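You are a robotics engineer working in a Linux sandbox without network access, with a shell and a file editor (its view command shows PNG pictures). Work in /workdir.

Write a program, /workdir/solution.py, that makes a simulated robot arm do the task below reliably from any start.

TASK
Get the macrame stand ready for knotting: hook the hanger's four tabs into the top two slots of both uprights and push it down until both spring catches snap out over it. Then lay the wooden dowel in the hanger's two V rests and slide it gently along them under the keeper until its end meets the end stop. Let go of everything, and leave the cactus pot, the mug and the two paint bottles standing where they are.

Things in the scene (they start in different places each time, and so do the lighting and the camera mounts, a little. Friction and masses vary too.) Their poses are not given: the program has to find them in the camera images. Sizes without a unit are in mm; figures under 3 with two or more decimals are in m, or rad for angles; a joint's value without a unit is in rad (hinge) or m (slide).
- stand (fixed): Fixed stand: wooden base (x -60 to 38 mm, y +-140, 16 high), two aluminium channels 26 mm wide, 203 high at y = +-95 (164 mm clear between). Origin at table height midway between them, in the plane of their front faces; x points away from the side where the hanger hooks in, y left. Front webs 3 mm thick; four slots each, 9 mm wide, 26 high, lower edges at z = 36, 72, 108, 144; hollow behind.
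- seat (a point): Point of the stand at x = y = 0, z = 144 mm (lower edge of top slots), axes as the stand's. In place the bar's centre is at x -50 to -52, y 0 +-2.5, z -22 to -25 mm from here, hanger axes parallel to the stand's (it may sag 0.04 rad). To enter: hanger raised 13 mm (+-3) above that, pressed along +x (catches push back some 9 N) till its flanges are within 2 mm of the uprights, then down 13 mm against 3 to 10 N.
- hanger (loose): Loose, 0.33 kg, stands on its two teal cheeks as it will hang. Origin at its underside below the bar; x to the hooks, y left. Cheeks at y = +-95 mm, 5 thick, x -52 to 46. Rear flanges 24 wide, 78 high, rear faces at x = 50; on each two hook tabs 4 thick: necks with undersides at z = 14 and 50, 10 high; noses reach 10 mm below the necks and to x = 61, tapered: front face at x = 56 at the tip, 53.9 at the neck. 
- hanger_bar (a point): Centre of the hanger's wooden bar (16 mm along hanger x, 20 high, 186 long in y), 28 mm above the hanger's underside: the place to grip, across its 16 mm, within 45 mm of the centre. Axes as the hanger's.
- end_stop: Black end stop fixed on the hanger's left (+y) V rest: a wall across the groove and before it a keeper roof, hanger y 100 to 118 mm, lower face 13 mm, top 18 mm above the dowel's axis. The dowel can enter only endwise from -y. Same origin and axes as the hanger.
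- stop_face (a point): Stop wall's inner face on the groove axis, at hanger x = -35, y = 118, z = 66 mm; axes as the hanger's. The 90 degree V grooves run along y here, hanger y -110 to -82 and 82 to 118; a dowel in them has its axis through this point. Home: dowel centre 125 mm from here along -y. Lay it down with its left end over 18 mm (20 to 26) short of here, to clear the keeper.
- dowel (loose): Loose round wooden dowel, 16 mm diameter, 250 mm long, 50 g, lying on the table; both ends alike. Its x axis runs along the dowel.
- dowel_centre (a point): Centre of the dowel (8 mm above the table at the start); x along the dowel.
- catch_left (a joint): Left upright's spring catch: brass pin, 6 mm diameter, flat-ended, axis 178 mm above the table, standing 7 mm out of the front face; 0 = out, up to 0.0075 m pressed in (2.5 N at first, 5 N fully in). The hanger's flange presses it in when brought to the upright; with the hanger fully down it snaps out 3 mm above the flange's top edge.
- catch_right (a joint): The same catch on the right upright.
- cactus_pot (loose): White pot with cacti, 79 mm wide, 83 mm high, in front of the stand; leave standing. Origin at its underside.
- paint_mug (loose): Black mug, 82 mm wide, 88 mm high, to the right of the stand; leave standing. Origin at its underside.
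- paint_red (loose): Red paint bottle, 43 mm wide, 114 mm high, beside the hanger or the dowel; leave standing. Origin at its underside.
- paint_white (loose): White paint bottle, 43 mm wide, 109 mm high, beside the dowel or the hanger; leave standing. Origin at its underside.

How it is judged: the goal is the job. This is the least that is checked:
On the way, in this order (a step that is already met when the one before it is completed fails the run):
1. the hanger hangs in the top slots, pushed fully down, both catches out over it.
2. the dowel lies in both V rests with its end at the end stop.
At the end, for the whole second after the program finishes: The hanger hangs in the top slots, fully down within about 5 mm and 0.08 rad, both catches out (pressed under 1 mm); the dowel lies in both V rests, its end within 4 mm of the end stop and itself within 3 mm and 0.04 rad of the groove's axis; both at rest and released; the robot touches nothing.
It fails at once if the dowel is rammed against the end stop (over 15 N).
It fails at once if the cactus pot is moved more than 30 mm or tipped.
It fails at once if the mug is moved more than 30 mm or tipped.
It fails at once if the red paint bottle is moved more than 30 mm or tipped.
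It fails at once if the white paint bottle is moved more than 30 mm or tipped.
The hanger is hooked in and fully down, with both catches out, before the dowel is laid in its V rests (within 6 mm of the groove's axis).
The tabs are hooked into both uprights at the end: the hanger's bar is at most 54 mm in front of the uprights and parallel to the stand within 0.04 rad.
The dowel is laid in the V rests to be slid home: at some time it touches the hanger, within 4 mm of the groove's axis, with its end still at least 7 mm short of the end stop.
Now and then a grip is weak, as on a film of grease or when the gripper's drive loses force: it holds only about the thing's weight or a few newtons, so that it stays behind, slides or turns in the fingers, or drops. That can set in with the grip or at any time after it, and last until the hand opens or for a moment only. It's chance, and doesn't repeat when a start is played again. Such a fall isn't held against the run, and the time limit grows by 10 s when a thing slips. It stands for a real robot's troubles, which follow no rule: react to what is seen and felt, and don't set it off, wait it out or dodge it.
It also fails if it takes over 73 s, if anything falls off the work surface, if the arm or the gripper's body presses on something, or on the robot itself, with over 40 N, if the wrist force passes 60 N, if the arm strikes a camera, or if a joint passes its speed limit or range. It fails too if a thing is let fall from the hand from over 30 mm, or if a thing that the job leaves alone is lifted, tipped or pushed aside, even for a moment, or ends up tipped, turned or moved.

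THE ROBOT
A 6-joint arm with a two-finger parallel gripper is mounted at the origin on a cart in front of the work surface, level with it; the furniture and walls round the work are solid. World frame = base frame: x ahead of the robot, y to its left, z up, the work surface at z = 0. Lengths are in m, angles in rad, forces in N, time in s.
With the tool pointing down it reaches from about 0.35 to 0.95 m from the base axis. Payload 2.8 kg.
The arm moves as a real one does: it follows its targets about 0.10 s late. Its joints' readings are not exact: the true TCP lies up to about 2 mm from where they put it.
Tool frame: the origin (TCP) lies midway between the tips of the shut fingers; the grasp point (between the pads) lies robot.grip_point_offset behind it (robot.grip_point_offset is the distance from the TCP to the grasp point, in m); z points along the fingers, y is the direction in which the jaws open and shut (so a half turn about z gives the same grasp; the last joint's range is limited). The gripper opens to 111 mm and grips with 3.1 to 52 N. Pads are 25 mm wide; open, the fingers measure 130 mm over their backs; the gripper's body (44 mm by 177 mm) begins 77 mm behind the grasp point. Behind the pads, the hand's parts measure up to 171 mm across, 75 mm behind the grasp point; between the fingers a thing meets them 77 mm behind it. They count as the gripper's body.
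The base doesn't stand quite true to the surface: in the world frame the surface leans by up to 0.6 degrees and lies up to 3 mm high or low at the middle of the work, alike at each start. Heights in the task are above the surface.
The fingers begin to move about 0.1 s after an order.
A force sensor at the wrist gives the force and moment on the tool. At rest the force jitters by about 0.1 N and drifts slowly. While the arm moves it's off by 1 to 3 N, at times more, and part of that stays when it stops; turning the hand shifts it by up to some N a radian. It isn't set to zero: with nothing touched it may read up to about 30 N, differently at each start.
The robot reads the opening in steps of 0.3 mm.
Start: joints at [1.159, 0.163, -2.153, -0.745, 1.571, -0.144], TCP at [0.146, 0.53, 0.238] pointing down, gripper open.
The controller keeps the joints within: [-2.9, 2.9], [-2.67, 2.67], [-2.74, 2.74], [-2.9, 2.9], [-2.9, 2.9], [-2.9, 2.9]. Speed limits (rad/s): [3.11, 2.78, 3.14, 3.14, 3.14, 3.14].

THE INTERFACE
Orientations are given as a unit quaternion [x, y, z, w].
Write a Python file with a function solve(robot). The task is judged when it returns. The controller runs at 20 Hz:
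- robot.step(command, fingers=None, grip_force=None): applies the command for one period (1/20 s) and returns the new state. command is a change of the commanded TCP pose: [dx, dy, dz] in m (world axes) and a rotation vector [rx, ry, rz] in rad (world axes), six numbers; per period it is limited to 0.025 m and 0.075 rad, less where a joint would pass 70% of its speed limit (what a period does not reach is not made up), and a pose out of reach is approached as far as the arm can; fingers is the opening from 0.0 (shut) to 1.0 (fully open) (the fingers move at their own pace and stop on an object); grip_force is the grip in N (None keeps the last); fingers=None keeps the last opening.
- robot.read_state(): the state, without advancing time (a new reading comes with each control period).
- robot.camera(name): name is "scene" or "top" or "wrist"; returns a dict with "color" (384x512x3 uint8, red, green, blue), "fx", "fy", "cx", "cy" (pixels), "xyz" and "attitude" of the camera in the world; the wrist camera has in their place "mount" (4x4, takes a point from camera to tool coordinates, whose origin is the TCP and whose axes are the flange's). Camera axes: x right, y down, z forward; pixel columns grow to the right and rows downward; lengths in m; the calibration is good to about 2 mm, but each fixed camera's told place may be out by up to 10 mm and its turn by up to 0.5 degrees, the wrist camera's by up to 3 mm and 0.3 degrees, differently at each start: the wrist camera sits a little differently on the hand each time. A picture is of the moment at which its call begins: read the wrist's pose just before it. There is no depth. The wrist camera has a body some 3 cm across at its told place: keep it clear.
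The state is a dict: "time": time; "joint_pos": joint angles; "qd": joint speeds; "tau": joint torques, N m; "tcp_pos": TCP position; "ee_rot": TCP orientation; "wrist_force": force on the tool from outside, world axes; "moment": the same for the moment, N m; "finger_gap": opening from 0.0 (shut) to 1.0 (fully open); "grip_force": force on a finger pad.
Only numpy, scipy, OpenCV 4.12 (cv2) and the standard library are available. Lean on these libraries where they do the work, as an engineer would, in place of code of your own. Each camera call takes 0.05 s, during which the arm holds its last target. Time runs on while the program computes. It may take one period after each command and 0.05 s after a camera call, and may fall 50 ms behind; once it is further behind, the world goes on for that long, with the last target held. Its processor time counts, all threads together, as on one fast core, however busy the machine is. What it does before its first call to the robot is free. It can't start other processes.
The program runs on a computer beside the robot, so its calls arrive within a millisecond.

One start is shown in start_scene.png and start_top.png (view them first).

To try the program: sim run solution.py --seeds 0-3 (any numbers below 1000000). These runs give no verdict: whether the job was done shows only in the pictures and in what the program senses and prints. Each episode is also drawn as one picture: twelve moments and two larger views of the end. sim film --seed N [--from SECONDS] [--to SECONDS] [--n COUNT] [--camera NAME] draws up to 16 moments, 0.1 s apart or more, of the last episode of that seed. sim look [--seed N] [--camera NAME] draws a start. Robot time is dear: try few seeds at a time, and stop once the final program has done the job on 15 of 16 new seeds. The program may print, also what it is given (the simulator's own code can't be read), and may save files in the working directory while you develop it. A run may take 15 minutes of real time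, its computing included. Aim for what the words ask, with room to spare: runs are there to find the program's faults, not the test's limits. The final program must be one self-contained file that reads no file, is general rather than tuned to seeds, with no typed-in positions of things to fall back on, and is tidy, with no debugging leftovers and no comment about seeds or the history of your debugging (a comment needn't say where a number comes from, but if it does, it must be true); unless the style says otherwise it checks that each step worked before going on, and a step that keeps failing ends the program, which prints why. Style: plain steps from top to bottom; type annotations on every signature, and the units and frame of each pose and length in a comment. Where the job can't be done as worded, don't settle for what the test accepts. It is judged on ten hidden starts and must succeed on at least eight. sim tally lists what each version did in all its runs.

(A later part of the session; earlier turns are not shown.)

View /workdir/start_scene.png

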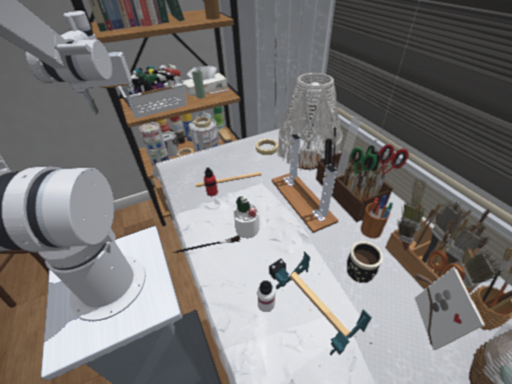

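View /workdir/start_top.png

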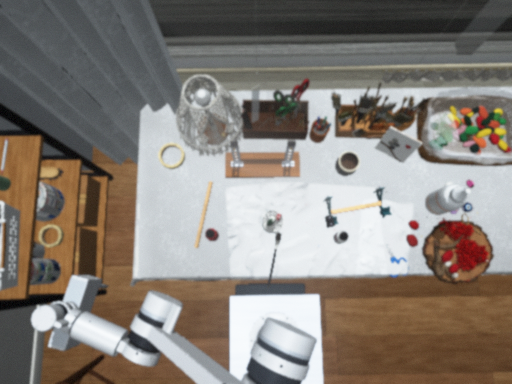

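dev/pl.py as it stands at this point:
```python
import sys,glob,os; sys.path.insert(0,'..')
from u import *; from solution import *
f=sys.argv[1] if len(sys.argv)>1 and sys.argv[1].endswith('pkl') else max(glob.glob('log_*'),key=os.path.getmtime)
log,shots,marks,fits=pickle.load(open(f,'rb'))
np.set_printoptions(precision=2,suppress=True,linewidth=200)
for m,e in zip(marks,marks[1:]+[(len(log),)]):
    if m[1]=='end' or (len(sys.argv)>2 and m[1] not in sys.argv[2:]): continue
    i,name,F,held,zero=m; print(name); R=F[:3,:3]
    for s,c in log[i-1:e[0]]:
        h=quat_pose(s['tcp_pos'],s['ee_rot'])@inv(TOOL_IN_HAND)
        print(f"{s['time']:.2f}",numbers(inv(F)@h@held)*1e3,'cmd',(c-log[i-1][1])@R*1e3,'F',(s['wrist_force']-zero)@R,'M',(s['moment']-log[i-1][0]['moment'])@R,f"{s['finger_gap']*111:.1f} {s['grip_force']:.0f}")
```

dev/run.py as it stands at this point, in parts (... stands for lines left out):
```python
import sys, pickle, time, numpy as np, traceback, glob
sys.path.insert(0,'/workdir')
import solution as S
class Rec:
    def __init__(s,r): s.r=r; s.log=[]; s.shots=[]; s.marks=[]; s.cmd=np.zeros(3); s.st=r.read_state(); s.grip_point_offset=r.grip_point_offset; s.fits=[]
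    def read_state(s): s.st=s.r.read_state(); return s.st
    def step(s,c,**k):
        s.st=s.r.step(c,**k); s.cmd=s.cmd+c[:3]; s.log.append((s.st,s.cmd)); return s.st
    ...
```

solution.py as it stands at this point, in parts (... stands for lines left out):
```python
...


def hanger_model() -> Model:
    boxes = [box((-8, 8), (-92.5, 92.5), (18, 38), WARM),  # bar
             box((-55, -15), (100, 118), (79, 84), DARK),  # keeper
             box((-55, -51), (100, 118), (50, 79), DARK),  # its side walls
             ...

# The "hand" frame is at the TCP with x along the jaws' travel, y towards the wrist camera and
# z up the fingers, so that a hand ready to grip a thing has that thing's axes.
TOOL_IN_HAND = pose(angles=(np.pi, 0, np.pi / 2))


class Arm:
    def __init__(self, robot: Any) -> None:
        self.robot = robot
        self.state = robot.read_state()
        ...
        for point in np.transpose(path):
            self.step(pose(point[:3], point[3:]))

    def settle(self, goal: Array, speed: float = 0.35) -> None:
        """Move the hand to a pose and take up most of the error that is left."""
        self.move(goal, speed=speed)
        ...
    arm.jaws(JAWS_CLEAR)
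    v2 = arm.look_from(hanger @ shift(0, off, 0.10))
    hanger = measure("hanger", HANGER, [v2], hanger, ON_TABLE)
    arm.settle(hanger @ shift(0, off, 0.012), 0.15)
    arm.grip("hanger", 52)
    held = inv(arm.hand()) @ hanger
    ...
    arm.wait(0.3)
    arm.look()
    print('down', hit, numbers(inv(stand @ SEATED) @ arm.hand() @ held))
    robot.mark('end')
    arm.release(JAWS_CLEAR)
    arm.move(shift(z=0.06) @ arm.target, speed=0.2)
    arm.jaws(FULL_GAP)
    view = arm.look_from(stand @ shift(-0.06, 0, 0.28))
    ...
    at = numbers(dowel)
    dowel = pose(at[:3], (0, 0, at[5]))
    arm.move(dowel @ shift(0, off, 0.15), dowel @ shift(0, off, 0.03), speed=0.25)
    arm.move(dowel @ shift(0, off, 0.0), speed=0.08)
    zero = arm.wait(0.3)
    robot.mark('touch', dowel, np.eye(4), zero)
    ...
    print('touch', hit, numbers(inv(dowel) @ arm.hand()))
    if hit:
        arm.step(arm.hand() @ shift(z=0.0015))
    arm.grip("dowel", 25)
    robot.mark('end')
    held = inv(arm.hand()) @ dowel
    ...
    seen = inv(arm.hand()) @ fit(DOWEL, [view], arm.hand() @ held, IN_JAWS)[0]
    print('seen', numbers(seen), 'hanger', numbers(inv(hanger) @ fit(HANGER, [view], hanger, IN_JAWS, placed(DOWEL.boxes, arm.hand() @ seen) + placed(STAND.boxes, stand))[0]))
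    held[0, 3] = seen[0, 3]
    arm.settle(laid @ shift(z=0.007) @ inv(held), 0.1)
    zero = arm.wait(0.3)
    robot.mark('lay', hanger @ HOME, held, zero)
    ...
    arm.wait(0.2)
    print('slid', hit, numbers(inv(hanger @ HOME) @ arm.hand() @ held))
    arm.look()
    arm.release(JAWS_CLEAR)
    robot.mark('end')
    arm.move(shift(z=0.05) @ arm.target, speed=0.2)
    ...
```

```bash
cd /workdir; python3 - <<'E'
s=open('solution.py').read()
s=s.replace("(-92.5, 92.5), (18, 38)","(-93, 93), (18, 38)")
a=s.index("    def settle("); b=s.index("    def jaws(")
s=s[:a]+'''    def creep(self, goal: Array, direction: Array, speed: float, zero: Array,
              limit: float, give: float) -> bool:
        """Advance the hand along a world direction up to goal; True if something stops it first.

        Forces count from zero, the reading with nothing touched. One over limit against the
        direction stops the hand, and one over give across it steers the hand aside. The
        measured pose is held on the line through goal, because the joints stick at low speed.
        """
        distance = (goal - self.hand())[:3, 3] @ direction
        for _ in range(round(distance / (speed * PERIOD)) + 20):
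            hand, force = self.hand(), self.state["wrist_force"] - zero
            error = (goal - hand)[:3, 3]
            left = error @ direction
            if force @ direction < -limit:
                self.step(shift(*-direction * speed * LAG) @ self.target)
                return True
            if left < speed * LAG:
                break
            across = force - (force @ direction) * direction
            aside = YIELD * across * max(0.0, 1 - give / (np.linalg.norm(across) + 1e-9))
            goal = shift(*aside) @ goal
            advance = direction * speed * PERIOD + aside + STEER * (error - left * direction)
            turn = STEER * numbers(inv(hand) @ goal)[3:]
            self.step(shift(*advance) @ self.target @ pose(angles=turn))
        return False

'''+s[b:]
s=s.replace("TOOL_IN_HAND = pose(angles=(np.pi, 0, np.pi / 2))\n","""TOOL_IN_HAND = pose(angles=(np.pi, 0, np.pi / 2))
LAG = 0.1  # s by which the arm follows its targets
STEER = 0.15  # share of the pose error taken up in each period while creeping
YIELD = 0.012 * MM  # m given way per period and per N while creeping
""")
a=s.index("    arm.settle(hanger @ shift(0, off, 0.012)"); b=s.index("    robot.mark('end')")
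s=s[:a]+'''    arm.move(hanger @ shift(0, off, 0.012), speed=0.15)
    arm.wait(0.2)
    arm.grip("hanger", 52)
    held = inv(arm.hand()) @ hanger
    view = arm.look()
    seen0 = inv(arm.hand()) @ measure("hanger", HANGER, [view], hanger, IN_JAWS)
    print('off', off, 'held', numbers(held), numbers(seen0))
    n = numbers(held); n[[0, 5]] = numbers(seen0)[[0, 5]]; held = pose(n[:3], n[3:])
    arm.move(shift(z=0.145) @ arm.target, speed=0.2)
    at = numbers(inv(stand) @ hanger)
    arm.move(stand @ shift(min(at[0], -0.10), at[1] * 0.8, 0.145) @ inv(held), stand @ shift(-0.10, 0, 0.135) @ inv(held))
    arm.move(stand @ ENTRY @ shift(-0.024) @ inv(held), speed=0.15)
    zero = arm.wait(0.4)
    view = arm.look()
    seen = inv(arm.hand()) @ measure("hanger", HANGER, [view], arm.hand() @ seen0, IN_JAWS, placed(STAND.boxes, stand))
    print('seen', numbers(seen))
    X, Y, Z = stand[:3, :3].T
    entry = stand @ ENTRY @ inv(held)
    robot.mark('insert', stand @ ENTRY, held, zero)
    rel = lambda: numbers(inv(stand @ ENTRY) @ arm.hand() @ held) * 1e3
    arm.creep(entry @ shift(-0.0085), X, 0.012, zero, 10, 3)
    if getattr(robot, 'probe', 0):
        robot.mark('probe', stand @ ENTRY, held, zero)
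        c = entry @ shift(-0.0085)
        for d in (Z, -Z, Y, -Y):
            print('probe', arm.creep(shift(*d * 0.006) @ c, d, 0.005, zero, 2.5, 3), rel())
            if d @ (Y + Z) < 0:
                arm.creep(c, -d, 0.005, zero, 10, 3)
        robot.mark('insert', stand @ ENTRY, held, zero)
    hit = arm.creep(entry @ shift(0.004), X, 0.007, zero, 15, 3)
    print('in', hit, rel())
    if rel()[0] < -4:
        return
    here = rel()
    hit = arm.creep(stand @ ENTRY @ shift(here[0] * MM - 0.0005, here[1] * MM, -0.017) @ inv(held), -Z, 0.008, zero, 16, 12)
    print('down', hit, rel())
    arm.wait(0.15)
'''+s[b:]
a=s.index("    arm.move(dowel @ shift(0, off, 0.0)"); b=s.index('    arm.grip("dowel"')
s=s[:a]+'''    arm.move(dowel @ shift(0, off, 0.004), speed=0.08)
    zero = arm.state['wrist_force']
    robot.mark('touch', dowel, np.eye(4), zero)
    hit = arm.creep(dowel @ shift(0, off, -0.0055), -Z, 0.007, zero, 3, 5)
    print('touch', hit, numbers(inv(dowel) @ arm.hand()))
    if hit:
        arm.step(shift(z=0.002) @ arm.target)
'''+s[b:]
a=s.index("    arm.settle(laid"); b=s.index("    arm.release(JAWS_CLEAR)\n    robot.mark")
s=s[:a]+'''    arm.move(laid @ shift(z=0.010) @ inv(held), speed=0.1)
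    arm.jaws(0, 5)
    zero = arm.wait(0.3)
    robot.mark('lay', hanger @ HOME, held, zero)
    rel = lambda: numbers(inv(hanger @ HOME) @ arm.hand() @ held) * 1e3
    hit = arm.creep(laid @ shift(z=-0.005) @ inv(held), -Z, 0.007, zero, 1.5, 0.7)
    here = rel()
    print('laid', hit, here)
    home = hanger @ HOME @ shift(here[0] * MM, 0, here[2] * MM) 
    hit = arm.creep(home @ shift(y=-0.005) @ inv(held), hanger[:3, 1], 0.012, zero, 5, 0.7)
    print('near', hit, rel())
    here = rel()
    home = hanger @ HOME @ shift(here[0] * MM, 0, here[2] * MM) 
    hit = arm.creep(home @ shift(y=0.005) @ inv(held), hanger[:3, 1], 0.004, zero, 3, 0.7)
    print('slid', hit, rel())
'''+s[b:]
open('solution.py','w').write(s)
s=open('dev/run.py').read()
s=s.replace("class Rec:\n","class Rec:\n    probe=1\n")
open('dev/run.py','w').write(s)
E
sim run dev/run.py --seeds 2-4; cd dev; python3 pl.py
```

```text
seed 2: ran (46.28 s, 0.53 s of it while the program computed)
  peaks (forces smoothed over 0.04 s; joint_speed as a share of its limit): {'wrist_N': 30.61, 'joint_speed': 0.38}
  printed:
    /workdir/dev/log_99386_19092.pkl
      [3.0] fit stand shot1 q=0.94 cpu=0.05 [ 0.6123  0.0201  0.0012  0.0082  0.0056 -0.0187]
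      [4.8] fit stand shot3 q=0.90 cpu=0.11 [ 0.6123  0.0198  0.0004  0.0098  0.0083 -0.0193]
      [6.9] fit hanger shot4 q=1.00 cpu=0.07 [0.4474 0.2715 0.0051 0.01   0.0012 0.4379]
      [7.8] fit hanger shot5 q=0.99 cpu=0.08 [ 0.4475  0.2713  0.0046  0.0093 -0.0011  0.4377]
      [9.5] fit hanger shot6 q=0.90 cpu=0.06 [ 0.4472  0.2709  0.0034  0.0104 -0.0037  0.4343]
    off 0.0 held [-0.0005 -0.     -0.013  -0.0016  0.0009  0.0002] [-0.0009 -0.0002 -0.0141 -0.0006 -0.0017 -0.0033]
      [13.1] fit hanger shot7 q=0.90 cpu=0.08 [ 0.539   0.0202  0.106   0.0135  0.0052 -0.021 ]
    seen [-0.0008 -0.0003 -0.0143 -0.0003 -0.0043 -0.0045]
    probe True [-8.442   0.0301  1.2395  0.0333  0.7631 -0.2906]
    probe True [-10.1889   0.1651  -2.2892   0.0108   0.3931   1.336 ]
    probe True [-8.0451  0.6291  1.9941 -0.2882 -0.6028 -2.8854]
    probe True [-10.5765  -2.8653  -2.6439   0.7161   1.6789  -0.4801]
    in True [-1.7041  0.6029  1.4869 -0.6621 -5.9677  0.7523]
    down True [-1.5081  0.5015 -8.88   -0.2013 -1.4677 -0.3588]
      [25.7] fit hanger shot8 q=0.94 cpu=0.06 [ 0.5625  0.0207  0.0958  0.0101 -0.0258 -0.0199]
    hung [-0.0006  0.0008  0.0011  0.0003 -0.0341 -0.0002] True 25
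      [25.7] fit stand shot8 q=0.94 cpu=0.03 [ 0.6121  0.02    0.0012  0.0091  0.0067 -0.0185]
    hung2 [-0.0003  0.0006  0.0003  0.001  -0.0326 -0.0011]
      [28.6] fit dowel shot9 q=1.00 cpu=0.02 [ 0.4383 -0.2714  0.0088 -0.0053 -0.     -2.3768]
    dowel [ 0.4383 -0.2714  0.0088 -0.0053 -0.     -2.3768] 6.938893903907228e-18
    touch False [ 0.0003  0.0001 -0.0049 -0.0001  0.0007 -0.0008]
      [32.4] fit dowel shot10 q=1.00 cpu=0.03 [ 0.4378 -0.2719  0.0053 -0.0012 -0.     -2.3779]
    held [-0.0012 -0.0002  0.0058  0.0005 -0.0007  0.0025] [-0.0004 -0.0002  0.0024 -0.0007 -0.0008  0.0014]
      [37.3] fit dowel shot11 q=0.53 cpu=0.04 [ 0.5289 -0.011   0.1908  0.0101 -0.0237 -0.019 ]
      [37.3] fit hanger shot11 q=0.95 cpu=0.07 [ 0.5623  0.0203  0.0943  0.0089 -0.0235 -0.0168]
    seen [ 0.002  -0.0003  0.0116 -0.0016 -0.0007  0.0047] hanger [-0.0005 -0.0002 -0.0008 -0.0018  0.0008  0.0039]
    laid True [  0.4665 -24.1342   0.7342  -1.1008  -0.8121   0.763 ]
    near False [ 2.7956 -5.8057  3.526   2.5375 -2.4687  1.5576]
    slid True [ 2.4056 -0.1213  3.0458  0.6064  1.6762 -0.472 ]
      [44.9] fit hanger shot12 q=0.91 cpu=0.08 [ 0.5627  0.0207  0.0959  0.0068 -0.0291 -0.02  ]
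      [44.9] fit dowel shot12 q=1.00 cpu=0.06 [ 0.5255  0.0181  0.1651  0.0073 -0.0291 -0.0204]
    final [-0.0001  0.0041  0.0042  0.0005 -0.     -0.0004] 44.85
seed 3: ran (24.86 s, 0.36 s of it while the program computed)
  peaks (forces smoothed over 0.04 s; joint_speed as a share of its limit): {'wrist_N': 38.59, 'joint_speed': 0.3}
  printed:
    /workdir/dev/log_7532_19092.pkl
      [3.1] fit stand shot1 q=0.92 cpu=0.06 [ 0.6295 -0.0349  0.002   0.0062  0.0108 -0.1465]
      [4.8] fit stand shot3 q=0.91 cpu=0.13 [ 0.6297 -0.0351  0.0012  0.0075  0.0134 -0.1473]
      [7.0] fit hanger shot4 q=0.99 cpu=0.06 [ 0.4199  0.2715  0.0068  0.0069  0.0124 -0.1035]
      [7.9] fit hanger shot5 q=0.99 cpu=0.06 [ 0.4203  0.2711  0.0061  0.0054  0.0097 -0.104 ]
      [9.6] fit hanger shot6 q=0.92 cpu=0.07 [ 0.4199  0.2712  0.005   0.0071  0.007  -0.1082]
    off 0.0 held [-0.0009  0.0003 -0.0131 -0.0021  0.0009  0.0018] [-0.0013  0.0002 -0.0142 -0.0003 -0.0018 -0.0024]
      [13.1] fit hanger shot7 q=0.88 cpu=0.08 [ 0.5575 -0.0247  0.1071  0.009   0.0116 -0.1477]
    seen [-0.0011  0.     -0.0142 -0.0018 -0.004  -0.0034]
    probe False [-8.1805 -1.3278  5.9655  0.8215 -1.2419 -2.0422]
    probe True [-7.9341 -1.1986  4.6771 -0.4447 -0.6624 -1.2537]
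    probe True [-7.4666  1.6833  2.2296 -0.9613 -1.7062  2.0539]
    probe True [-10.4088  -2.8166  -1.2476   2.3636   3.2311  -1.6502]
    in True [-0.9547  1.7488 -0.5768  3.0006  1.8439  1.1163]
    down True [-1.0389  1.2581 -1.7455  0.9508  0.8261  0.694 ]
      [23.5] fit hanger shot8 q=0.20 cpu=0.04 [ 0.5895 -0.0324  0.1014 -0.0678  0.0663 -0.1057]
    Traceback (most recent call last):
      File "/workdir/dev/run.py", line 24, in solve
        try: S.solve(r)
             ~~~~~~~^^^
      File "/workdir/solution.py", line 563, in solve
        hanger = measure("hanger", HANGER, [view], stand @ SEATED, ANY_TILT, placed(STAND.boxes, stand))
      File "/workdir/solution.py", line 305, in measure
        raise StepFailed(f"the {name} matches only {share:.0%} of its expected outline")
    solution.StepFailed: the hanger matches only 20% of its expected outline
seed 4: ran (43.96 s, 0.51 s of it while the program computed)
  peaks (forces smoothed over 0.04 s; joint_speed as a share of its limit): {'wrist_N': 37.5, 'joint_speed': 0.4}
  printed:
    /workdir/dev/log_81352_19092.pkl
      [3.0] fit stand shot1 q=0.95 cpu=0.06 [ 0.643  -0.0001 -0.0013  0.007   0.0071  0.1776]
      [4.8] fit stand shot3 q=0.93 cpu=0.10 [ 0.6429 -0.0003 -0.002   0.0077  0.0101  0.1774]
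      [6.9] fit hanger shot4 q=0.95 cpu=0.06 [ 0.4378 -0.268   0.0001  0.0015  0.0081 -0.2774]
      [7.9] fit hanger shot5 q=0.93 cpu=0.07 [ 0.4379 -0.2684 -0.0005  0.0016  0.0046 -0.2771]
      [9.6] fit hanger shot6 q=0.87 cpu=0.06 [ 0.4367 -0.2678 -0.0016  0.0051  0.0032 -0.281 ]
    off 0.0 held [-0.0001 -0.0003 -0.0129 -0.001   0.0006  0.0001] [-0.0014 -0.0001 -0.0141  0.0026 -0.0007 -0.0038]
      [13.2] fit hanger shot7 q=0.88 cpu=0.05 [ 0.5709 -0.0135  0.1038  0.0111  0.0096  0.1781]
    seen [-0.0014 -0.0004 -0.0139 -0.0004 -0.0024 -0.0031]
    probe True [-8.1014  0.2866  1.8319  1.2012 -0.3825  0.7652]
    probe True [-9.8159  0.2431 -1.9602 -0.8372  1.2716 -0.2757]
    probe True [-9.1825  1.8304 -0.8118 -5.3174 -0.9902  1.455 ]
    probe True [-7.1598 -0.0145  3.5947  5.2126 -4.743  -0.8901]
    in True [-1.5882 -3.0489  1.2773 -4.3813 -2.6583 -4.2225]
    down True [-1.9106 -1.9742 -7.3279  0.8253  2.3772  1.5496]
      [25.8] fit hanger shot8 q=0.95 cpu=0.05 [ 0.5943 -0.0113  0.0972  0.0063 -0.0661  0.177 ]
    hung [-0.0008 -0.0015  0.0047 -0.0013 -0.0762  0.0002] True 20
      [25.8] fit stand shot8 q=0.93 cpu=0.04 [ 0.6425 -0.0002 -0.0011  0.0087  0.0087  0.1781]
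    hung2 [-0.0003 -0.0016  0.0039 -0.0024 -0.0748 -0.0005]
      [27.5] fit dowel shot9 q=1.00 cpu=0.02 [0.443  0.2842 0.0094 0.0002 0.     0.6707]
    dowel [0.443  0.2842 0.0094 0.0002 0.     0.6707] 6.938893903907228e-18
    touch False [-0.     -0.     -0.0049 -0.0002  0.0001  0.0001]
      [31.3] fit dowel shot10 q=1.00 cpu=0.03 [ 0.4424  0.2837  0.0084 -0.0002 -0.      0.6709]
    held [-0.0003  0.0001  0.0053  0.0005  0.0011 -0.0001] [-0.001   0.0001  0.0043  0.0003  0.0011  0.    ]
      [34.9] fit dowel shot11 q=0.56 cpu=0.04 [ 0.5644 -0.048   0.1867  0.0077 -0.0643  0.1784]
      [34.9] fit hanger shot11 q=0.93 cpu=0.07 [ 0.5946 -0.0116  0.0954  0.0016 -0.0651  0.1771]
    seen [ 0.0031  0.0001  0.0071  0.001   0.0011 -0.0003] hanger [-0.0003 -0.0003 -0.0009 -0.0036 -0.0003  0.0008]
    laid True [  0.6463 -23.4194   1.1743  -0.9703  -0.0613   2.2141]
    near False [ 1.1789 -5.8998  2.424   2.2418 -0.1022 -0.1954]
    slid True [ 1.1685  0.7694  3.0754  0.4219 -0.3011 -0.3827]
      [42.5] fit hanger shot12 q=0.92 cpu=0.09 [ 0.5946 -0.0115  0.0966  0.0022 -0.0724  0.1759]
      [42.5] fit dowel shot12 q=1.00 cpu=0.05 [ 0.5572 -0.0281  0.1554 -0.     -0.0724  0.1772]
    final [-0.0003 -0.0027 -0.0044 -0.0022  0.      0.0013] 42.5333
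seed 2 drawn, picture: /workdir/pics/film_7_2.png
seed 3 drawn, picture: /workdir/pics/film_7_3.png
seed 4 drawn, picture: /workdir/pics/film_7_4.png
3 run
insert
13.23 [-24.32   0.59  -0.97   2.85   2.59  -0.09] cmd [0. 0. 0.] F [0.09 0.17 0.12] M [0. 0. 0.] 15.7 52
13.33 [-23.98   0.51  -0.01   2.23   0.85  -0.04] cmd [ 0.6  -0.09  0.15] F [-0.22  0.22  0.29] M [-0. -0.  0.] 15.7 52
13.38 [-23.87   0.54   0.21   2.1    0.48  -0.07] cmd [ 1.2  -0.16  0.15] F [-0.73  0.54 -0.26] M [0.02 0.07 0.  ] 15.7 52
13.43 [-23.17   0.45   0.7    1.66  -0.74  -0.07] cmd [ 1.8  -0.25  0.11] F [ 0.12  0.6  -0.29] M [0.02 0.05 0.  ] 15.7 52
13.48 [-22.15   0.28   1.42   1.03  -2.51  -0.04] cmd [ 2.4  -0.32  0.01] F [-0.11  0.06 -0.05] M [-0.01  0.01  0.  ] 15.7 52
13.53 [-21.11   0.13   2.15   0.39  -4.32   0.01] cmd [ 3.   -0.36 -0.21] F [-0.04 -0.05 -0.25] M [-0.02  0.02  0.01] 15.7 52
13.58 [-20.08   0.     2.87  -0.24  -6.09   0.05] cmd [ 3.6  -0.39 -0.53] F [ 0.02  0.31 -0.02] M [-0.01  0.02 -0.  ] 15.7 52
13.63 [-19.02  -0.12   3.62  -0.89  -7.92   0.07] cmd [ 4.2  -0.39 -0.97] F [-0.02  0.33 -0.03] M [0.01 0.03 0.  ] 15.7 52
13.68 [-17.87  -0.26   4.42  -1.6   -9.9    0.09] cmd [ 4.8  -0.38 -1.51] F [-0.2   0.67  0.39] M [ 0.02  0.02 -0.01] 15.7 52
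13.73 [-16.83  -0.64   4.81  -3.15 -10.9    0.12] cmd [ 5.4  -0.35 -2.18] F [ 0.01 -0.13  0.38] M [-0.01  0.01  0.01] 15.7 52
13.78 [-15.91  -0.78   4.46  -3.61 -10.87   0.11] cmd [ 6.   -0.26 -2.9 ] F [ 0.21 -0.14  0.96] M [-0.01 -0.02 -0.01] 15.7 52
13.83 [-15.76  -0.62   2.92  -2.67  -7.24   0.06] cmd [ 6.6  -0.16 -3.57] F [ 0.46 -0.07  0.54] M [-0.   -0.02 -0.01] 15.7 52
13.88 [-15.95  -0.31   0.89  -1.23  -2.32   0.03] cmd [ 7.2  -0.08 -4.01] F [ 0.03  0.05 -0.03] M [-0.    0.01 -0.01] 15.7 52
13.93 [-15.99  -0.03  -0.93   0.07   1.81   0.01] cmd [ 7.8  -0.04 -4.15] F [ 0.06  0.07 -0.05] M [ 0.01  0.02 -0.01] 15.7 52
13.98 [-15.83   0.17  -2.26   1.02   4.73   0.02] cmd [ 8.4  -0.04 -4.01] F [0.04 0.11 0.33] M [-0.01  0.01 -0.02] 15.7 52
14.03 [-15.51   0.29  -3.     1.57   6.39   0.03] cmd [ 9.   -0.06 -3.67] F [ 0.06 -0.12  0.2 ] M [-0.   -0.01 -0.  ] 15.7 52
14.08 [-15.07   0.32  -3.17   1.73   6.88   0.02] cmd [ 9.6  -0.11 -3.22] F [0.44 0.06 0.06] M [-0.02 -0.02 -0.01] 15.7 52
14.13 [-14.51   0.29  -2.89   1.58   6.46   0.02] cmd [10.2  -0.16 -2.74] F [0.17 0.07 0.45] M [-0.01  0.01  0.01] 15.7 52
14.18 [-13.94   0.23  -2.52   1.34   5.77   0.  ] cmd [10.8  -0.2  -2.31] F [ 0.03 -0.1   0.26] M [-0.01 -0.01 -0.01] 15.7 52
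14.23 [-13.4    0.17  -2.17   1.11   5.13  -0.02] cmd [11.4  -0.24 -1.93] F [0.11 0.07 0.26] M [-0.    0.01 -0.01] 15.7 52
14.28 [-12.87   0.11  -1.82   0.87   4.47  -0.04] cmd [12.   -0.27 -1.6 ] F [ 0.03 -0.17 -0.08] M [-0.    0.01 -0.  ] 15.7 52
14.33 [-12.32   0.07  -1.47   0.66   3.82  -0.11] cmd [12.6  -0.29 -1.33] F [-0.66  0.06 -0.5 ] M [ 0.05  0.11 -0.06] 15.7 52
14.38 [-11.77   0.03  -1.11   0.41   3.16  -0.09] cmd [13.2  -0.3  -1.11] F [-0.12  0.09  0.19] M [-0.01  0.02 -0.01] 15.7 52
14.43 [-11.08  -0.05  -0.64   0.06   2.16   0.18] cmd [13.8  -0.31 -0.94] F [ 0.16 -0.24  0.26] M [-0.02  0.01  0.01] 15.7 52
14.48 [-10.39  -0.11  -0.17  -0.27   1.23   0.15] cmd [14.4  -0.31 -0.85] F [ 0.28 -0.15  0.29] M [0.   0.01 0.  ] 15.7 52
14.53 [-9.71 -0.17  0.27 -0.56  0.38 -0.15] cmd [15.   -0.3  -0.82] F [ 0.18 -0.15  0.62] M [-0.    0.01 -0.  ] 15.7 52
14.58 [-9.03 -0.21  0.64 -0.78 -0.32  0.11] cmd [15.6  -0.28 -0.87] F [-0.77  0.26  0.47] M [ 0.09  0.16 -0.08] 15.7 52
probe
14.58 [-9.03 -0.21  0.64 -0.78 -0.32  0.11] cmd [0. 0. 0.] F [-0.77  0.26  0.47] M [0. 0. 0.] 15.7 52
14.63 [-8.69 -0.14  0.45 -0.66  0.24 -0.77] cmd [0.08 0.02 0.25] F [-2.38  0.54  0.87] M [-0.08  0.19 -0.16] 15.7 52
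14.68 [-8.39 -0.17  0.24 -0.62  0.62 -0.67] cmd [0.11 0.04 0.5 ] F [-2.91 -0.21  1.72] M [-0.26  0.22 -0.14] 15.7 52
14.73 [-8.25 -0.19  0.12 -0.46  0.99 -0.62] cmd [0.09 0.06 0.75] F [-3.72  0.15  2.32] M [-0.18  0.3  -0.07] 15.7 52
14.78 [-8.29 -0.17  0.05 -0.3   1.45 -0.62] cmd [0.04 0.08 1.  ] F [-3.73 -0.18  2.26] M [-0.16  0.29 -0.07] 15.7 52
14.83 [-8.42 -0.14 -0.07 -0.13  2.   -0.64] cmd [-0.    0.1   1.25] F [-3.51 -0.34  2.25] M [-0.24  0.26 -0.11] 15.7 52
14.88 [-8.51 -0.1  -0.16  0.01  2.41 -0.66] cmd [-0.03  0.12  1.5 ] F [-2.78 -0.2   1.82] M [-0.24  0.2  -0.15] 15.7 52
14.93 [-8.57 -0.08 -0.22  0.1   2.66 -0.67] cmd [-0.03  0.13  1.75] F [-2.65 -0.26  1.7 ] M [-0.26  0.19 -0.17] 15.7 52
14.98 [-8.61 -0.07 -0.25  0.14  2.8  -0.67] cmd [-0.03  0.14  2.  ] F [-2.38 -0.46  1.71] M [-0.28  0.15 -0.17] 15.7 52
15.03 [-8.62 -0.07 -0.26  0.15  2.84 -0.68] cmd [-0.02  0.14  2.25] F [-2.58 -0.19  1.83] M [-0.29  0.14 -0.17] 15.7 52
15.08 [-8.62 -0.07 -0.26  0.15  2.84 -0.68] cmd [-0.01  0.15  2.5 ] F [-2.57 -0.69  1.9 ] M [-0.28  0.15 -0.18] 15.7 52
15.13 [-8.62 -0.07 -0.26  0.15  2.84 -0.68] cmd [-0.01  0.15  2.75] F [-2.47 -0.52  1.67] M [-0.29  0.15 -0.17] 15.7 52
15.18 [-8.61  0.   -0.27  0.46  2.77 -0.68] cmd [0.   0.16 3.  ] F [-3.12 -1.08  1.11] M [-0.34  0.22 -0.16] 15.7 52
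15.23 [-8.55  0.1  -0.11  0.83  2.41 -0.66] cmd [0.01 0.15 3.25] F [-3.37 -1.11 -0.31] M [-0.31  0.38 -0.13] 15.7 52
15.28 [-8.41  0.23  0.38  1.27  1.6   0.16] cmd [-0.    0.13  3.5 ] F [-3.53 -1.1  -1.71] M [-0.12  0.51 -0.07] 15.7 52
15.33 [-8.34  0.36  0.98  1.65  0.95  0.41] cmd [-0.03  0.09  3.75] F [-3.64 -0.7  -2.59] M [-0.05  0.55 -0.08] 15.7 52
15.38 [-8.1   0.29  1.83  1.2  -0.38  0.77] cmd [-0.03  0.09  3.25] F [-4.53 -0.24 -2.41] M [-0.09  0.7  -0.  ] 15.7 52
15.43 [-7.92  0.22  2.48  0.84 -1.42  1.32] cmd [-0.11  0.05  3.  ] F [-5.36 -0.16 -2.53] M [-0.09  0.77  0.02] 15.7 52
15.48 [-7.86  0.21  2.67  0.75 -1.72  1.34] cmd [-0.22  0.01  2.75] F [-5.53  0.11 -2.78] M [-0.03  0.79  0.04] 15.7 52
15.53 [-7.86  0.22  2.66  0.75 -1.72  1.34] cmd [-0.35 -0.03  2.5 ] F [-5.34  0.12 -3.03] M [-0.03  0.77  0.03] 15.7 52
15.58 [-7.86  0.21  2.66  0.75 -1.72  1.33] cmd [-0.49 -0.06  2.25] F [-5.25  0.21 -2.88] M [-0.03  0.78  0.04] 15.7 52
15.63 [-7.86  0.21  2.66  0.75 -1.72  1.33] cmd [-0.62 -0.1   2.  ] F [-5.35  0.17 -2.81] M [-0.03  0.78  0.03] 15.7 52
15.68 [-7.86  0.21  2.66  0.75 -1.71  1.33] cmd [-0.76 -0.13  1.75] F [-5.15  0.05 -2.77] M [-0.03  0.78  0.03] 15.7 52
15.73 [-7.86  0.21  2.66  0.75 -1.72  1.33] cmd [-0.9  -0.17  1.5 ] F [-5.23  0.19 -3.  ] M [-0.04  0.78  0.03] 15.7 52
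15.78 [-7.86  0.21  2.66  0.75 -1.72  1.33] cmd [-1.05 -0.2   1.25] F [-5.28  0.15 -2.71] M [-0.01  0.77  0.04] 15.7 52
15.83 [-7.86  0.22  2.66  0.75 -1.71  1.34] cmd [-1.2  -0.24  1.  ] F [-5.33  0.18 -2.8 ] M [-0.03  0.79  0.02] 15.7 52
15.88 [-7.86  0.21  2.66  0.75 -1.72  1.33] cmd [-1.36 -0.27  0.75] F [-5.45 -0.13 -2.71] M [-0.03  0.78  0.03] 15.7 52
15.93 [-7.86  0.21  2.66  0.75 -1.72  1.34] cmd [-1.52 -0.31  0.5 ] F [-5.21  0.16 -2.88] M [-0.02  0.78  0.03] 15.7 52
15.98 [-7.86  0.21  2.66  0.75 -1.72  1.33] cmd [-1.68 -0.34  0.25] F [-5.16  0.12 -2.77] M [-0.03  0.77  0.05] 15.7 52
16.03 [-7.86  0.22  2.66  0.75 -1.71  1.33] cmd [-1.85 -0.38  0.  ] F [-5.17  0.12 -2.72] M [-0.02  0.78  0.04] 15.7 52
16.08 [-7.86  0.21  2.66  0.75 -1.72  1.33] cmd [-2.02 -0.41 -0.25] F [-5.21  0.23 -2.61] M [-0.03  0.79  0.03] 15.7 52
16.13 [-7.87  0.21  2.66  0.75 -1.72  1.33] cmd [-2.19 -0.44 -0.5 ] F [-5.04 -0.03 -2.62] M [-0.04  0.76  0.03] 15.7 52
< truncated lines 166-339 >
...-0.32 -0.34 -6.3 ] F [0.39 0.15 0.32] M [ 0.02 -0.   -0.  ] 44.0 0
30.28 [ 0.09 -0.08 -1.34 -0.15  0.17  0.14] cmd [-0.28 -0.35 -6.65] F [0.43 0.27 0.52] M [ 0.01 -0.02 -0.  ] 44.0 0
30.33 [ 0.24 -0.12 -1.66 -0.24 -0.14  0.15] cmd [-0.29 -0.34 -7.  ] F [0.52 0.42 0.19] M [ 0.01  0.   -0.01] 44.0 0
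30.38 [ 0.24 -0.12 -2.04 -0.23 -0.15  0.14] cmd [-0.32 -0.33 -7.35] F [0.44 0.43 0.04] M [ 0.02 -0.01  0.02] 44.0 0
30.43 [ 0.17 -0.1  -2.43 -0.21 -0.05  0.14] cmd [-0.36 -0.31 -7.7 ] F [ 0.4  -0.01  0.09] M [ 0.01 -0.01 -0.01] 44.0 0
30.48 [ 0.1  -0.08 -2.8  -0.19  0.03  0.15] cmd [-0.38 -0.3  -8.05] F [0.54 0.31 0.13] M [ 0.02 -0.    0.01] 44.0 0
30.53 [ 0.05 -0.07 -3.14 -0.18  0.07  0.14] cmd [-0.4  -0.29 -8.4 ] F [0.23 0.23 0.26] M [ 0.01  0.   -0.01] 44.0 0
30.58 [ 0.02 -0.06 -3.48 -0.18  0.06  0.14] cmd [-0.41 -0.27 -8.75] F [0.31 0.48 0.22] M [ 0.04 -0.02  0.  ] 44.0 0
30.63 [ 0.   -0.06 -3.81 -0.18  0.05  0.14] cmd [-0.41 -0.27 -9.1 ] F [0.34 0.45 0.5 ] M [ 0.03 -0.    0.  ] 44.0 0
30.68 [-0.   -0.05 -4.16 -0.19  0.04  0.14] cmd [-0.41 -0.26 -9.45] F [0.26 0.51 0.51] M [ 0.03 -0.02 -0.01] 44.0 0
30.73 [-0.02 -0.05 -4.51 -0.18  0.06  0.14] cmd [-0.41 -0.25 -9.8 ] F [0.39 0.44 0.59] M [ 0.02  0.   -0.  ] 44.0 0
30.78 [-0.03 -0.05 -4.87 -0.18  0.07  0.14] cmd [ -0.41  -0.24 -10.15] F [0.19 0.53 0.74] M [ 0.03  0.01 -0.01] 44.0 0
30.83 [-0.04 -0.05 -5.23 -0.17  0.11  0.14] cmd [ -0.41  -0.24 -10.15] F [0.32 0.55 0.83] M [ 0.02 -0.01 -0.01] 44.0 0
30.88 [ 0.02 -0.06 -5.36 -0.3  -0.37  0.17] cmd [ -0.41  -0.24 -10.15] F [-6.99  1.68 11.44] M [0.37 1.49 0.04] 44.0 6
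30.93 [ 0.25 -0.12 -5.29 -0.47 -1.06  0.15] cmd [ -0.41  -0.24 -10.15] F [0.17 0.29 3.92] M [0.06 0.11 0.  ] 41.4 2
30.98 [ 0.3  -0.13 -5.28 -0.49 -1.12  0.14] cmd [ -0.41  -0.24 -10.15] F [-0.68  0.17  3.32] M [ 0.03  0.15 -0.01] 36.4 2
31.03 [ 0.3  -0.13 -5.28 -0.49 -1.12  0.14] cmd [ -0.41  -0.24 -10.15] F [-0.46  0.16  3.23] M [ 0.04  0.12 -0.  ] 30.7 1
31.08 [ 0.3  -0.13 -5.28 -0.49 -1.13  0.14] cmd [ -0.41  -0.24 -10.15] F [-0.4   0.43  2.88] M [ 0.04  0.11 -0.02] 24.6 1
31.13 [ 0.3  -0.13 -5.28 -0.49 -1.13  0.15] cmd [ -0.41  -0.24 -10.15] F [-0.07  0.31  2.96] M [ 0.05  0.09 -0.  ] 18.6 1
31.18 [ 0.31 -0.13 -5.28 -0.49 -1.13  0.14] cmd [ -0.41  -0.24 -10.15] F [-0.16  0.2   2.62] M [ 0.05  0.09 -0.01] 15.5 26
31.23 [ 0.3  -0.13 -5.28 -0.49 -1.13  0.15] cmd [ -0.41  -0.24 -10.15] F [0.01 0.28 2.55] M [ 0.04  0.03 -0.  ] 15.5 26
31.28 [ 0.3  -0.13 -5.28 -0.48 -1.12  0.14] cmd [ -0.41  -0.24 -10.15] F [0.05 0.18 2.53] M [ 0.03  0.04 -0.  ] 15.5 26
lay
35.93 [ -0.08 -23.58   9.59   2.27   1.41  -0.83] cmd [0. 0. 0.] F [ 0.   -0.12 -0.01] M [0. 0. 0.] 15.7 5
35.98 [ -0.08 -23.58   9.58   2.27   1.41  -0.83] cmd [ 0.15 -0.07 -0.36] F [-0.    0.09  0.02] M [ 0.01 -0.01 -0.01] 15.7 5
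36.03 [ -0.08 -23.58   9.59   2.28   1.41  -0.83] cmd [ 0.3  -0.14 -0.72] F [ 0.2  -0.11 -0.09] M [ 0.01  0.01 -0.02] 15.7 5
36.08 [  0.25 -23.72   9.94   1.63  -0.03  -0.79] cmd [ 0.45 -0.21 -1.09] F [ 0.08 -0.09  0.2 ] M [-0.   -0.01 -0.  ] 15.7 5
36.13 [  0.66 -23.89  10.38   0.83  -1.84  -0.72] cmd [ 0.55 -0.26 -1.45] F [-0.07  0.14  0.05] M [ 0.02 -0.02  0.01] 15.7 5
36.18 [  0.96 -24.01  10.69   0.26  -3.12  -0.68] cmd [ 0.6  -0.28 -1.8 ] F [0.03 0.08 0.02] M [ 0.01 -0.01  0.  ] 15.7 5
36.23 [  1.16 -24.09  10.84  -0.12  -3.96  -0.65] cmd [ 0.6  -0.28 -2.15] F [ 0.36  0.24 -0.11] M [ 0.01 -0.01 -0.02] 15.7 5
36.28 [  1.17 -24.11  10.5   -0.03  -3.77  -0.65] cmd [ 0.58 -0.27 -2.5 ] F [0.32 0.03 0.28] M [ 0.   -0.01 -0.01] 15.7 5
36.33 [  1.   -24.06   9.78   0.45  -2.69  -0.69] cmd [ 0.55 -0.26 -2.85] F [ 0.12  0.14 -0.04] M [ 0.01 -0.   -0.01] 15.7 5
36.38 [  0.77 -23.99   8.91   1.08  -1.29  -0.74] cmd [ 0.54 -0.26 -3.2 ] F [ 0.11 -0.15  0.08] M [ 0.    0.01 -0.01] 15.7 5
36.43 [  0.58 -23.93   8.09   1.62  -0.07  -0.78] cmd [ 0.55 -0.27 -3.55] F [ 0.04 -0.14 -0.03] M [ 0.01 -0.01 -0.  ] 15.7 5
36.48 [  0.48 -23.91   7.43   1.97   0.72  -0.81] cmd [ 0.59 -0.28 -3.91] F [ 0.06 -0.1   0.09] M [-0. -0. -0.] 15.7 5
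36.53 [  0.45 -23.99   6.92   1.79   1.16  -0.81] cmd [ 0.63 -0.3  -4.26] F [-0.14  0.21  0.14] M [ 0.02  0.01 -0.01] 15.7 5
36.58 [  0.44 -24.27   6.54   0.79   1.51  -0.82] cmd [ 0.67 -0.31 -4.61] F [0.04 0.06 0.07] M [-0.   -0.01 -0.02] 15.7 5
36.63 [  0.54 -24.41   6.21   0.35   1.35  -0.81] cmd [ 0.71 -0.27 -4.97] F [ 0.05 -0.15  0.12] M [0. 0. 0.] 15.7 5
36.68 [  0.66 -24.56   5.92  -0.15   1.09  -0.8 ] cmd [ 0.73 -0.22 -5.32] F [-0.    0.01  0.04] M [ 0.03 -0.   -0.01] 15.7 5
36.73 [  0.81 -24.68   5.65  -0.53   0.74  -0.17] cmd [ 0.73 -0.14 -5.67] F [ 0.16 -0.27 -0.14] M [ 0.    0.   -0.01] 15.7 5
36.78 [  0.95 -24.78   5.4   -0.82   0.35  -0.08] cmd [ 0.7  -0.04 -6.02] F [ 0.43 -0.14  0.11] M [ 0.01  0.01 -0.02] 15.7 5
36.83 [  1.1  -24.86   5.16  -1.04  -0.05  -0.07] cmd [ 0.65  0.08 -6.37] F [-0.03 -0.19 -0.07] M [-0.01  0.   -0.  ] 15.7 5
36.88 [  1.24 -24.93   4.95  -1.22  -0.46  -0.05] cmd [ 0.57  0.21 -6.71] F [ 0.18  0.04 -0.23] M [ 0.01 -0.   -0.02] 15.7 5
36.93 [  1.37 -25.     4.76  -1.39  -0.83  -0.04] cmd [ 0.47  0.34 -7.05] F [ 0.07 -0.05 -0.22] M [ 0.01 -0.01  0.  ] 15.7 5
36.98 [  1.49 -25.06   4.59  -1.54  -1.18  -0.03] cmd [ 0.35  0.49 -7.4 ] F [ 0.38 -0.14 -0.07] M [0. 0. 0.] 15.7 5
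37.03 [  1.22 -24.95   4.16  -1.41  -0.88  -0.04] cmd [ 0.21  0.65 -7.74] F [ 0.31  0.08 -0.09] M [ 0.    0.   -0.02] 15.7 5
37.08 [  0.72 -24.75   3.56  -1.01   0.01  -0.07] cmd [ 0.1   0.79 -8.08] F [ 0.21  0.13 -0.61] M [ 0.02  0.01 -0.01] 15.7 5
37.13 [  0.35 -24.6    3.06  -0.74   0.62  -0.09] cmd [ 0.06  0.9  -8.43] F [-0.01 -0.24 -0.56] M [ 0.01 -0.01 -0.01] 15.7 5
37.18 [  0.17 -24.54   2.7   -0.68   0.79  -0.09] cmd [ 0.07  0.99 -8.78] F [ 0.22 -0.02 -0.26] M [-0.03 -0.04  0.01] 15.7 5
37.23 [  0.14 -24.53   2.42  -0.74   0.64  -0.08] cmd [ 0.11  1.07 -9.13] F [-0.    0.12  0.19] M [-0.01 -0.05  0.  ] 15.7 5
37.28 [  0.19 -24.4    2.12  -0.81   0.49   0.19] cmd [ 0.15  1.15 -9.48] F [-0.16 -0.07  0.43] M [-0.09 -0.05  0.01] 15.7 5
37.33 [  0.34 -24.04   1.8   -0.87   0.29   0.93] cmd [ 0.17  1.21 -9.84] F [ 0.64 -0.4   1.16] M [-0.15 -0.12  0.  ] 15.7 5
37.38 [  0.51 -23.68   1.48  -0.93   0.09   1.67] cmd [  0.17   1.21 -10.19] F [ 0.8  -0.66  1.45] M [-0.18 -0.14  0.02] 15.7 5
37.43 [  0.65 -23.42   1.17  -0.97  -0.06   2.21] cmd [ 0.22  1.21 -9.49] F [ 1.07 -0.84  2.22] M [-0.26 -0.2  -0.  ] 15.7 5
37.48 [  0.67 -23.23   0.98  -0.87   0.15   2.54] cmd [ 0.23  1.81 -9.47] F [ 1.95 -1.73  1.85] M [-0.36 -0.34  0.01] 15.7 5
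37.53 [  0.74 -22.97   0.97  -0.83   0.16   2.51] cmd [ 0.25  2.41 -9.42] F [ 1.64 -1.44  1.87] M [-0.31 -0.29  0.02] 15.7 5
37.58 [  0.85 -22.51   0.95  -0.75   0.18   1.81] cmd [ 0.25  3.01 -9.37] F [ 1.29 -1.37  1.35] M [-0.24 -0.25  0.03] 15.7 5
37.63 [  0.93 -21.91   0.89  -0.65   0.31   1.53] cmd [ 0.24  3.61 -9.32] F [ 2.2  -1.78  1.7 ] M [-0.36 -0.41  0.01] 15.7 5
37.68 [  0.78 -21.21   0.66  -0.38   0.84   1.13] cmd [ 0.22  4.21 -9.25] F [ 3.28 -2.55  3.04] M [-0.55 -0.62  0.01] 15.7 5
37.73 [  0.71 -20.57   0.5   -0.17   1.22   0.79] cmd [ 0.25  4.81 -9.13] F [ 3.8  -2.82  3.73] M [-0.61 -0.7   0.02] 15.7 5
37.78 [  0.67 -19.97   0.36   0.02   1.54   0.47] cmd [ 0.29  5.41 -8.98] F [ 4.09 -3.53  4.16] M [-0.67 -0.77  0.01] 15.7 5
37.83 [  0.63 -19.37   0.22   0.2    1.85   0.18] cmd [ 0.36  6.01 -8.79] F [ 4.34 -3.82  4.6 ] M [-0.76 -0.87  0.02] 15.7 5
37.88 [  0.62 -18.77   0.1    0.38   2.13   0.02] cmd [ 0.43  6.61 -8.57] F [ 4.56 -3.96  4.66] M [-0.78 -0.91 -0.  ] 15.7 5
37.93 [  0.62 -18.17  -0.01   0.55   2.37  -0.09] cmd [ 0.52  7.21 -8.33] F [ 4.71 -4.37  4.55] M [-0.81 -0.97  0.  ] 15.7 5
37.98 [  0.63 -17.57  -0.12   0.72   2.63  -0.16] cmd [ 0.62  7.81 -8.06] F [ 4.8  -4.21  4.92] M [-0.8  -0.99  0.  ] 15.7 5
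38.03 [  0.62 -16.95  -0.21   0.88   2.86  -0.19] cmd [ 0.73  8.41 -7.76] F [ 4.65 -3.92  4.3 ] M [-0.79 -0.93 -0.  ] 15.7 5
38.08 [  0.63 -16.3   -0.09   0.94   2.78  -0.17] cmd [ 0.84  9.01 -7.45] F [ 4.41 -3.72  3.94] M [-0.68 -0.83  0.01] 15.7 5
38.13 [  0.61 -15.62   0.13   0.95   2.59  -0.11] cmd [ 0.96  9.61 -7.15] F [ 3.41 -3.28  3.28] M [-0.56 -0.68  0.02] 15.7 5
38.18 [  0.58 -14.89   0.42   0.94   2.31  -0.06] cmd [ 1.07 10.21 -6.89] F [ 2.61 -2.43  2.35] M [-0.42 -0.54  0.01] 15.7 5
38.23 [  0.56 -14.05   0.84   1.22   1.73   0.02] cmd [ 1.19 10.81 -6.68] F [ 1.18 -1.4   1.23] M [-0.21 -0.23 -0.01] 15.7 5
38.28 [  0.58 -13.1    1.34   1.84   0.84   0.15] cmd [ 1.29 11.41 -6.54] F [ 0.01 -0.4   0.32] M [-0.03 -0.02 -0.  ] 15.7 5
38.33 [  0.69 -12.39   1.96   1.57  -0.04   0.18] cmd [ 1.38 12.01 -6.49] F [-0.01 -0.5  -0.2 ] M [ 0.01  0.01 -0.01] 15.7 5
38.38 [  0.95 -11.78   2.59   1.21  -1.05   0.21] cmd [ 1.46 12.61 -6.52] F [ 0.25 -0.44 -0.27] M [-0.03  0.   -0.01] 15.7 5
38.43 [  1.22 -11.2    3.08   0.92  -1.87   0.19] cmd [ 1.49 13.21 -6.65] F [ 0.07 -0.52 -0.11] M [-0.05 -0.02 -0.02] 15.7 5
38.48 [  1.41 -10.6    3.35   0.81  -2.31   0.11] cmd [ 1.49 13.81 -6.86] F [-0.09 -0.15 -0.3 ] M [-0.06 -0.   -0.  ] 15.7 5
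38.53 [ 1.5  -9.97  3.37  0.88 -2.32  0.03] cmd [ 1.45 14.41 -7.1 ] F [-0.22 -0.34 -0.15] M [-0.07 -0.02 -0.03] 15.7 5
38.58 [ 1.51 -9.32  3.26  1.07 -2.06 -0.05] cmd [ 1.4  15.01 -7.35] F [ 0.01 -0.51 -0.35] M [-0.05 -0.01 -0.01] 15.7 5
38.63 [ 1.48 -8.66  3.12  1.27 -1.74 -0.12] cmd [ 1.36 15.61 -7.58] F [ 0.22 -0.2  -0.21] M [-0.05 -0.01 -0.  ] 15.7 5
38.68 [ 1.43 -7.99  2.96  1.5  -1.37 -0.16] cmd [ 1.31 16.21 -7.79] F [-0.26 -0.38 -0.4 ] M [-0.03 -0.01 -0.01] 15.7 5
38.73 [ 1.36 -7.3   2.79  1.74 -0.97 -0.18] cmd [ 1.27 16.81 -7.97] F [ 0.19 -0.11 -0.42] M [-0.02 -0.   -0.02] 15.7 5
38.78 [ 1.28 -6.61  2.61  1.99 -0.55 -0.19] cmd [ 1.25 17.41 -8.13] F [ 0.12  0.07 -0.62] M [-0.01  0.01 -0.01] 15.7 5
38.83 [ 1.18 -5.9   2.42  2.24 -0.1  -0.2 ] cmd [ 1.24 18.01 -8.27] F [-0.29 -0.07 -0.3 ] M [ 0.01  0.01 -0.03] 15.7 5
38.88 [ 0.97 -5.45  2.23  1.31  0.83 -0.17] cmd [ 1.24 18.21 -8.27] F [-0.45 -0.11 -1.06] M [0.03 0.04 0.01] 15.7 5
38.93 [ 1.17 -5.12  2.43  0.28 -0.07  0.01] cmd [ 1.27 18.41 -8.24] F [-0.12 -0.25 -0.36] M [ 0.01  0.01 -0.01] 15.7 5
38.98 [ 1.4  -4.94  2.66 -0.63 -0.98  0.13] cmd [ 1.27 18.61 -8.24] F [-0.1  -0.17 -0.23] M [ 0.02  0.01 -0.02] 15.7 5
39.03 [ 1.5  -4.82  2.76 -1.18 -1.33  0.13] cmd [ 1.23 18.81 -8.28] F [-0.09 -0.15 -0.09] M [ 0.   -0.   -0.01] 15.7 5
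39.08 [ 1.54 -4.71  2.79 -1.49 -1.47  0.07] cmd [ 1.18 19.01 -8.33] F [ 0.09 -0.06  0.04] M [ 0.01 -0.02 -0.01] 15.7 5
39.13 [ 1.54 -4.6   2.79 -1.63 -1.48 -0.  ] cmd [ 1.13 19.21 -8.39] F [-0.18 -0.06 -0.27] M [ 0.02 -0.01 -0.02] 15.7 5
39.18 [ 1.51 -4.46  2.75 -1.64 -1.38 -0.06] cmd [ 1.07 19.41 -8.44] F [-0.13 -0.1  -0.09] M [ 0.01  0.   -0.  ] 15.7 5
39.23 [ 1.48 -4.32  2.7  -1.59 -1.27 -0.1 ] cmd [ 1.02 19.61 -8.49] F [-0.11 -0.09 -0.05] M [ 0.01  0.   -0.01] 15.7 5
39.28 [ 1.46 -4.17  2.67 -1.53 -1.18 -0.12] cmd [ 0.97 19.81 -8.53] F [ 0.02 -0.01 -0.24] M [ 0.01  0.   -0.02] 15.7 5
39.33 [ 1.44 -4.02  2.63 -1.48 -1.09 -0.11] cmd [ 0.93 20.01 -8.57] F [-0.04 -0.32 -0.12] M [ 0. -0. -0.] 15.7 5
39.38 [ 1.42 -3.87  2.59 -1.42 -0.99 -0.09] cmd [ 0.89 20.21 -8.6 ] F [-0.13 -0.44  0.2 ] M [-0.01  0.01 -0.01] 15.7 5
39.43 [ 1.41 -3.71  2.55 -1.37 -0.9  -0.07] cmd [ 0.85 20.41 -8.62] F [ 0.06 -0.2   0.05] M [ 0.   -0.01 -0.01] 15.7 5
39.48 [ 1.39 -3.54  2.51 -1.32 -0.81 -0.04] cmd [ 0.82 20.61 -8.64] F [ 0.11 -0.18 -0.08] M [ 0.02  0.01 -0.01] 15.7 5
39.53 [ 1.37 -3.38  2.47 -1.26 -0.72 -0.02] cmd [ 0.79 20.81 -8.66] F [-0.01 -0.08 -0.18] M [ 0.02  0.   -0.  ] 15.7 5
39.58 [ 1.35 -3.22  2.43 -1.2  -0.62 -0.  ] cmd [ 0.76 21.01 -8.66] F [ 0.08  0.05 -0.32] M [0. 0. 0.] 15.7 5
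39.63 [ 1.34 -3.05  2.39 -1.15 -0.53  0.01] cmd [ 0.73 21.21 -8.66] F [ 0.29 -0.18 -0.23] M [ 0.02 -0.   -0.01] 15.7 5
39.68 [ 1.32 -2.88  2.35 -1.1  -0.43  0.02] cmd [ 0.7  21.41 -8.66] F [ 0.06 -0.03 -0.08] M [ 0.    0.   -0.01] 15.7 5
39.73 [ 1.3  -2.71  2.31 -1.04 -0.33  0.03] cmd [ 0.68 21.61 -8.65] F [ 0.19 -0.05 -0.07] M [ 0.01 -0.   -0.01] 15.7 5
39.78 [ 1.28 -2.54  2.26 -0.98 -0.23  0.03] cmd [ 0.66 21.81 -8.63] F [ 0.1   0.16 -0.16] M [ 0.01 -0.01 -0.  ] 15.7 5
39.83 [ 1.26 -2.37  2.22 -0.92 -0.13  0.03] cmd [ 0.65 22.01 -8.61] F [ 0.18  0.17 -0.05] M [-0.   -0.01 -0.02] 15.7 5
39.88 [ 1.24 -2.2   2.18 -0.86 -0.03  0.02] cmd [ 0.64 22.21 -8.58] F [-0.15  0.07 -0.23] M [ 0.02 -0.01 -0.01] 15.7 5
39.93 [ 1.22 -2.03  2.13 -0.8   0.08  0.02] cmd [ 0.63 22.41 -8.54] F [-0.01 -0.03 -0.03] M [ 0.01  0.02 -0.  ] 15.7 5
39.98 [ 1.19 -1.85  2.09 -0.74  0.18  0.01] cmd [ 0.62 22.61 -8.5 ] F [ 0.03  0.08 -0.08] M [ 0.01 -0.01 -0.01] 15.7 5
40.03 [ 1.17 -1.67  2.04 -0.68  0.29  0.01] cmd [ 0.62 22.81 -8.45] F [0.02 0.21 0.14] M [ 0.01 -0.   -0.01] 15.7 5
40.08 [ 1.15 -1.49  2.   -0.62  0.4   0.  ] cmd [ 0.62 23.01 -8.4 ] F [-0.05  0.06 -0.05] M [-0.   -0.   -0.01] 15.7 5
40.13 [ 1.13 -1.31  1.95 -0.56  0.5   0.  ] cmd [ 0.62 23.21 -8.33] F [-0.03 -0.15 -0.19] M [ 0.02  0.   -0.02] 15.7 5
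40.18 [ 1.11 -1.13  1.91 -0.49  0.61 -0.01] cmd [ 0.63 23.41 -8.26] F [ 0.04 -0.01 -0.13] M [ 0.   -0.   -0.01] 15.7 5
40.23 [ 1.13 -0.84  1.86  0.05  0.52 -0.01] cmd [ 0.64 23.61 -8.19] F [ 0.39 -0.07 -0.11] M [-0.   -0.   -0.02] 15.7 5
40.28 [ 1.16 -0.52  1.82  0.69  0.41 -0.02] cmd [ 0.65 23.81 -8.1 ] F [ 0.07 -0.34  0.05] M [ 0. -0. -0.] 15.7 5
40.33 [ 1.14 -0.3   1.77  0.86  0.49 -0.03] cmd [ 0.65 24.01 -8.01] F [ 0.05 -0.34  0.19] M [ 0.   -0.02 -0.01] 15.7 5
40.38 [ 1.11 -0.05  1.85  1.05  0.53 -0.04] cmd [ 0.66 24.21 -7.92] F [ 0.2  -0.29  0.38] M [-0.01 -0.03  0.  ] 15.7 5
40.43 [ 0.91  0.25  1.9   1.39  1.24 -0.07] cmd [ 0.67 24.41 -7.83] F [ 0.08 -0.45 -0.16] M [-0.01  0.   -0.01] 15.7 5
40.48 [ 0.93  0.49  2.25  1.29  0.93 -0.05] cmd [ 0.71 24.61 -7.75] F [-0.19 -0.39 -0.21] M [-0.01 -0.01 -0.  ] 15.7 5
40.53 [ 1.04  0.65  2.64  0.94  0.34 -0.03] cmd [ 0.75 24.81 -7.73] F [-0.05 -1.74 -0.14] M [-0.29  0.02  0.  ] 15.7 5
40.58 [ 1.13  0.72  2.94  0.59 -0.1  -0.16] cmd [ 0.77 25.01 -7.76] F [-0.31 -4.05 -0.06] M [-0.74  0.06 -0.  ] 15.7 5
40.63 [ 1.17  0.77  3.08  0.42 -0.3  -0.38] cmd [ 0.77 24.61 -7.76] F [-0.15 -5.07 -0.1 ] M [-0.95  0.06  0.02] 15.7 5
40.68 [ 1.17  0.77  3.08  0.42 -0.31 -0.4 ] cmd [ 0.77 24.61 -7.76] F [-0.21 -5.13 -0.2 ] M [-0.96  0.09  0.03] 15.7 5
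40.73 [ 1.17  0.77  3.08  0.42 -0.31 -0.4 ] cmd [ 0.77 24.61 -7.76] F [-0.31 -5.04 -0.21] M [-0.97  0.07  0.01] 15.7 5
40.78 [ 1.21  0.89  3.09  0.78 -0.45 -0.35] cmd [ 0.77 24.61 -7.76] F [ 0.34 -0.71  0.81] M [-0.04 -0.03 -0.  ] 18.6 0
40.83 [ 1.2   0.9   3.08  0.81 -0.44 -0.34] cmd [ 0.77 24.61 -7.76] F [ 0.14 -0.07  0.61] M [-0.   -0.01 -0.02] 23.3 0
40.88 [ 1.2   0.9   3.08  0.8  -0.43 -0.35] cmd [ 0.77 24.61 -7.76] F [ 0.15 -0.32  0.81] M [ 0.   -0.03 -0.01] 29.1 0
40.93 [ 1.2   0.9   3.08  0.8  -0.43 -0.35] cmd [ 0.77 24.61 -7.76] F [ 0.39 -0.33  0.58] M [ 0.01 -0.   -0.01] 35.1 0
40.98 [ 1.2   0.9   3.07  0.81 -0.43 -0.35] cmd [ 0.77 24.61 -7.76] F [ 0.22 -0.19  0.87] M [ 0.01 -0.01 -0.01] 40.6 0
```

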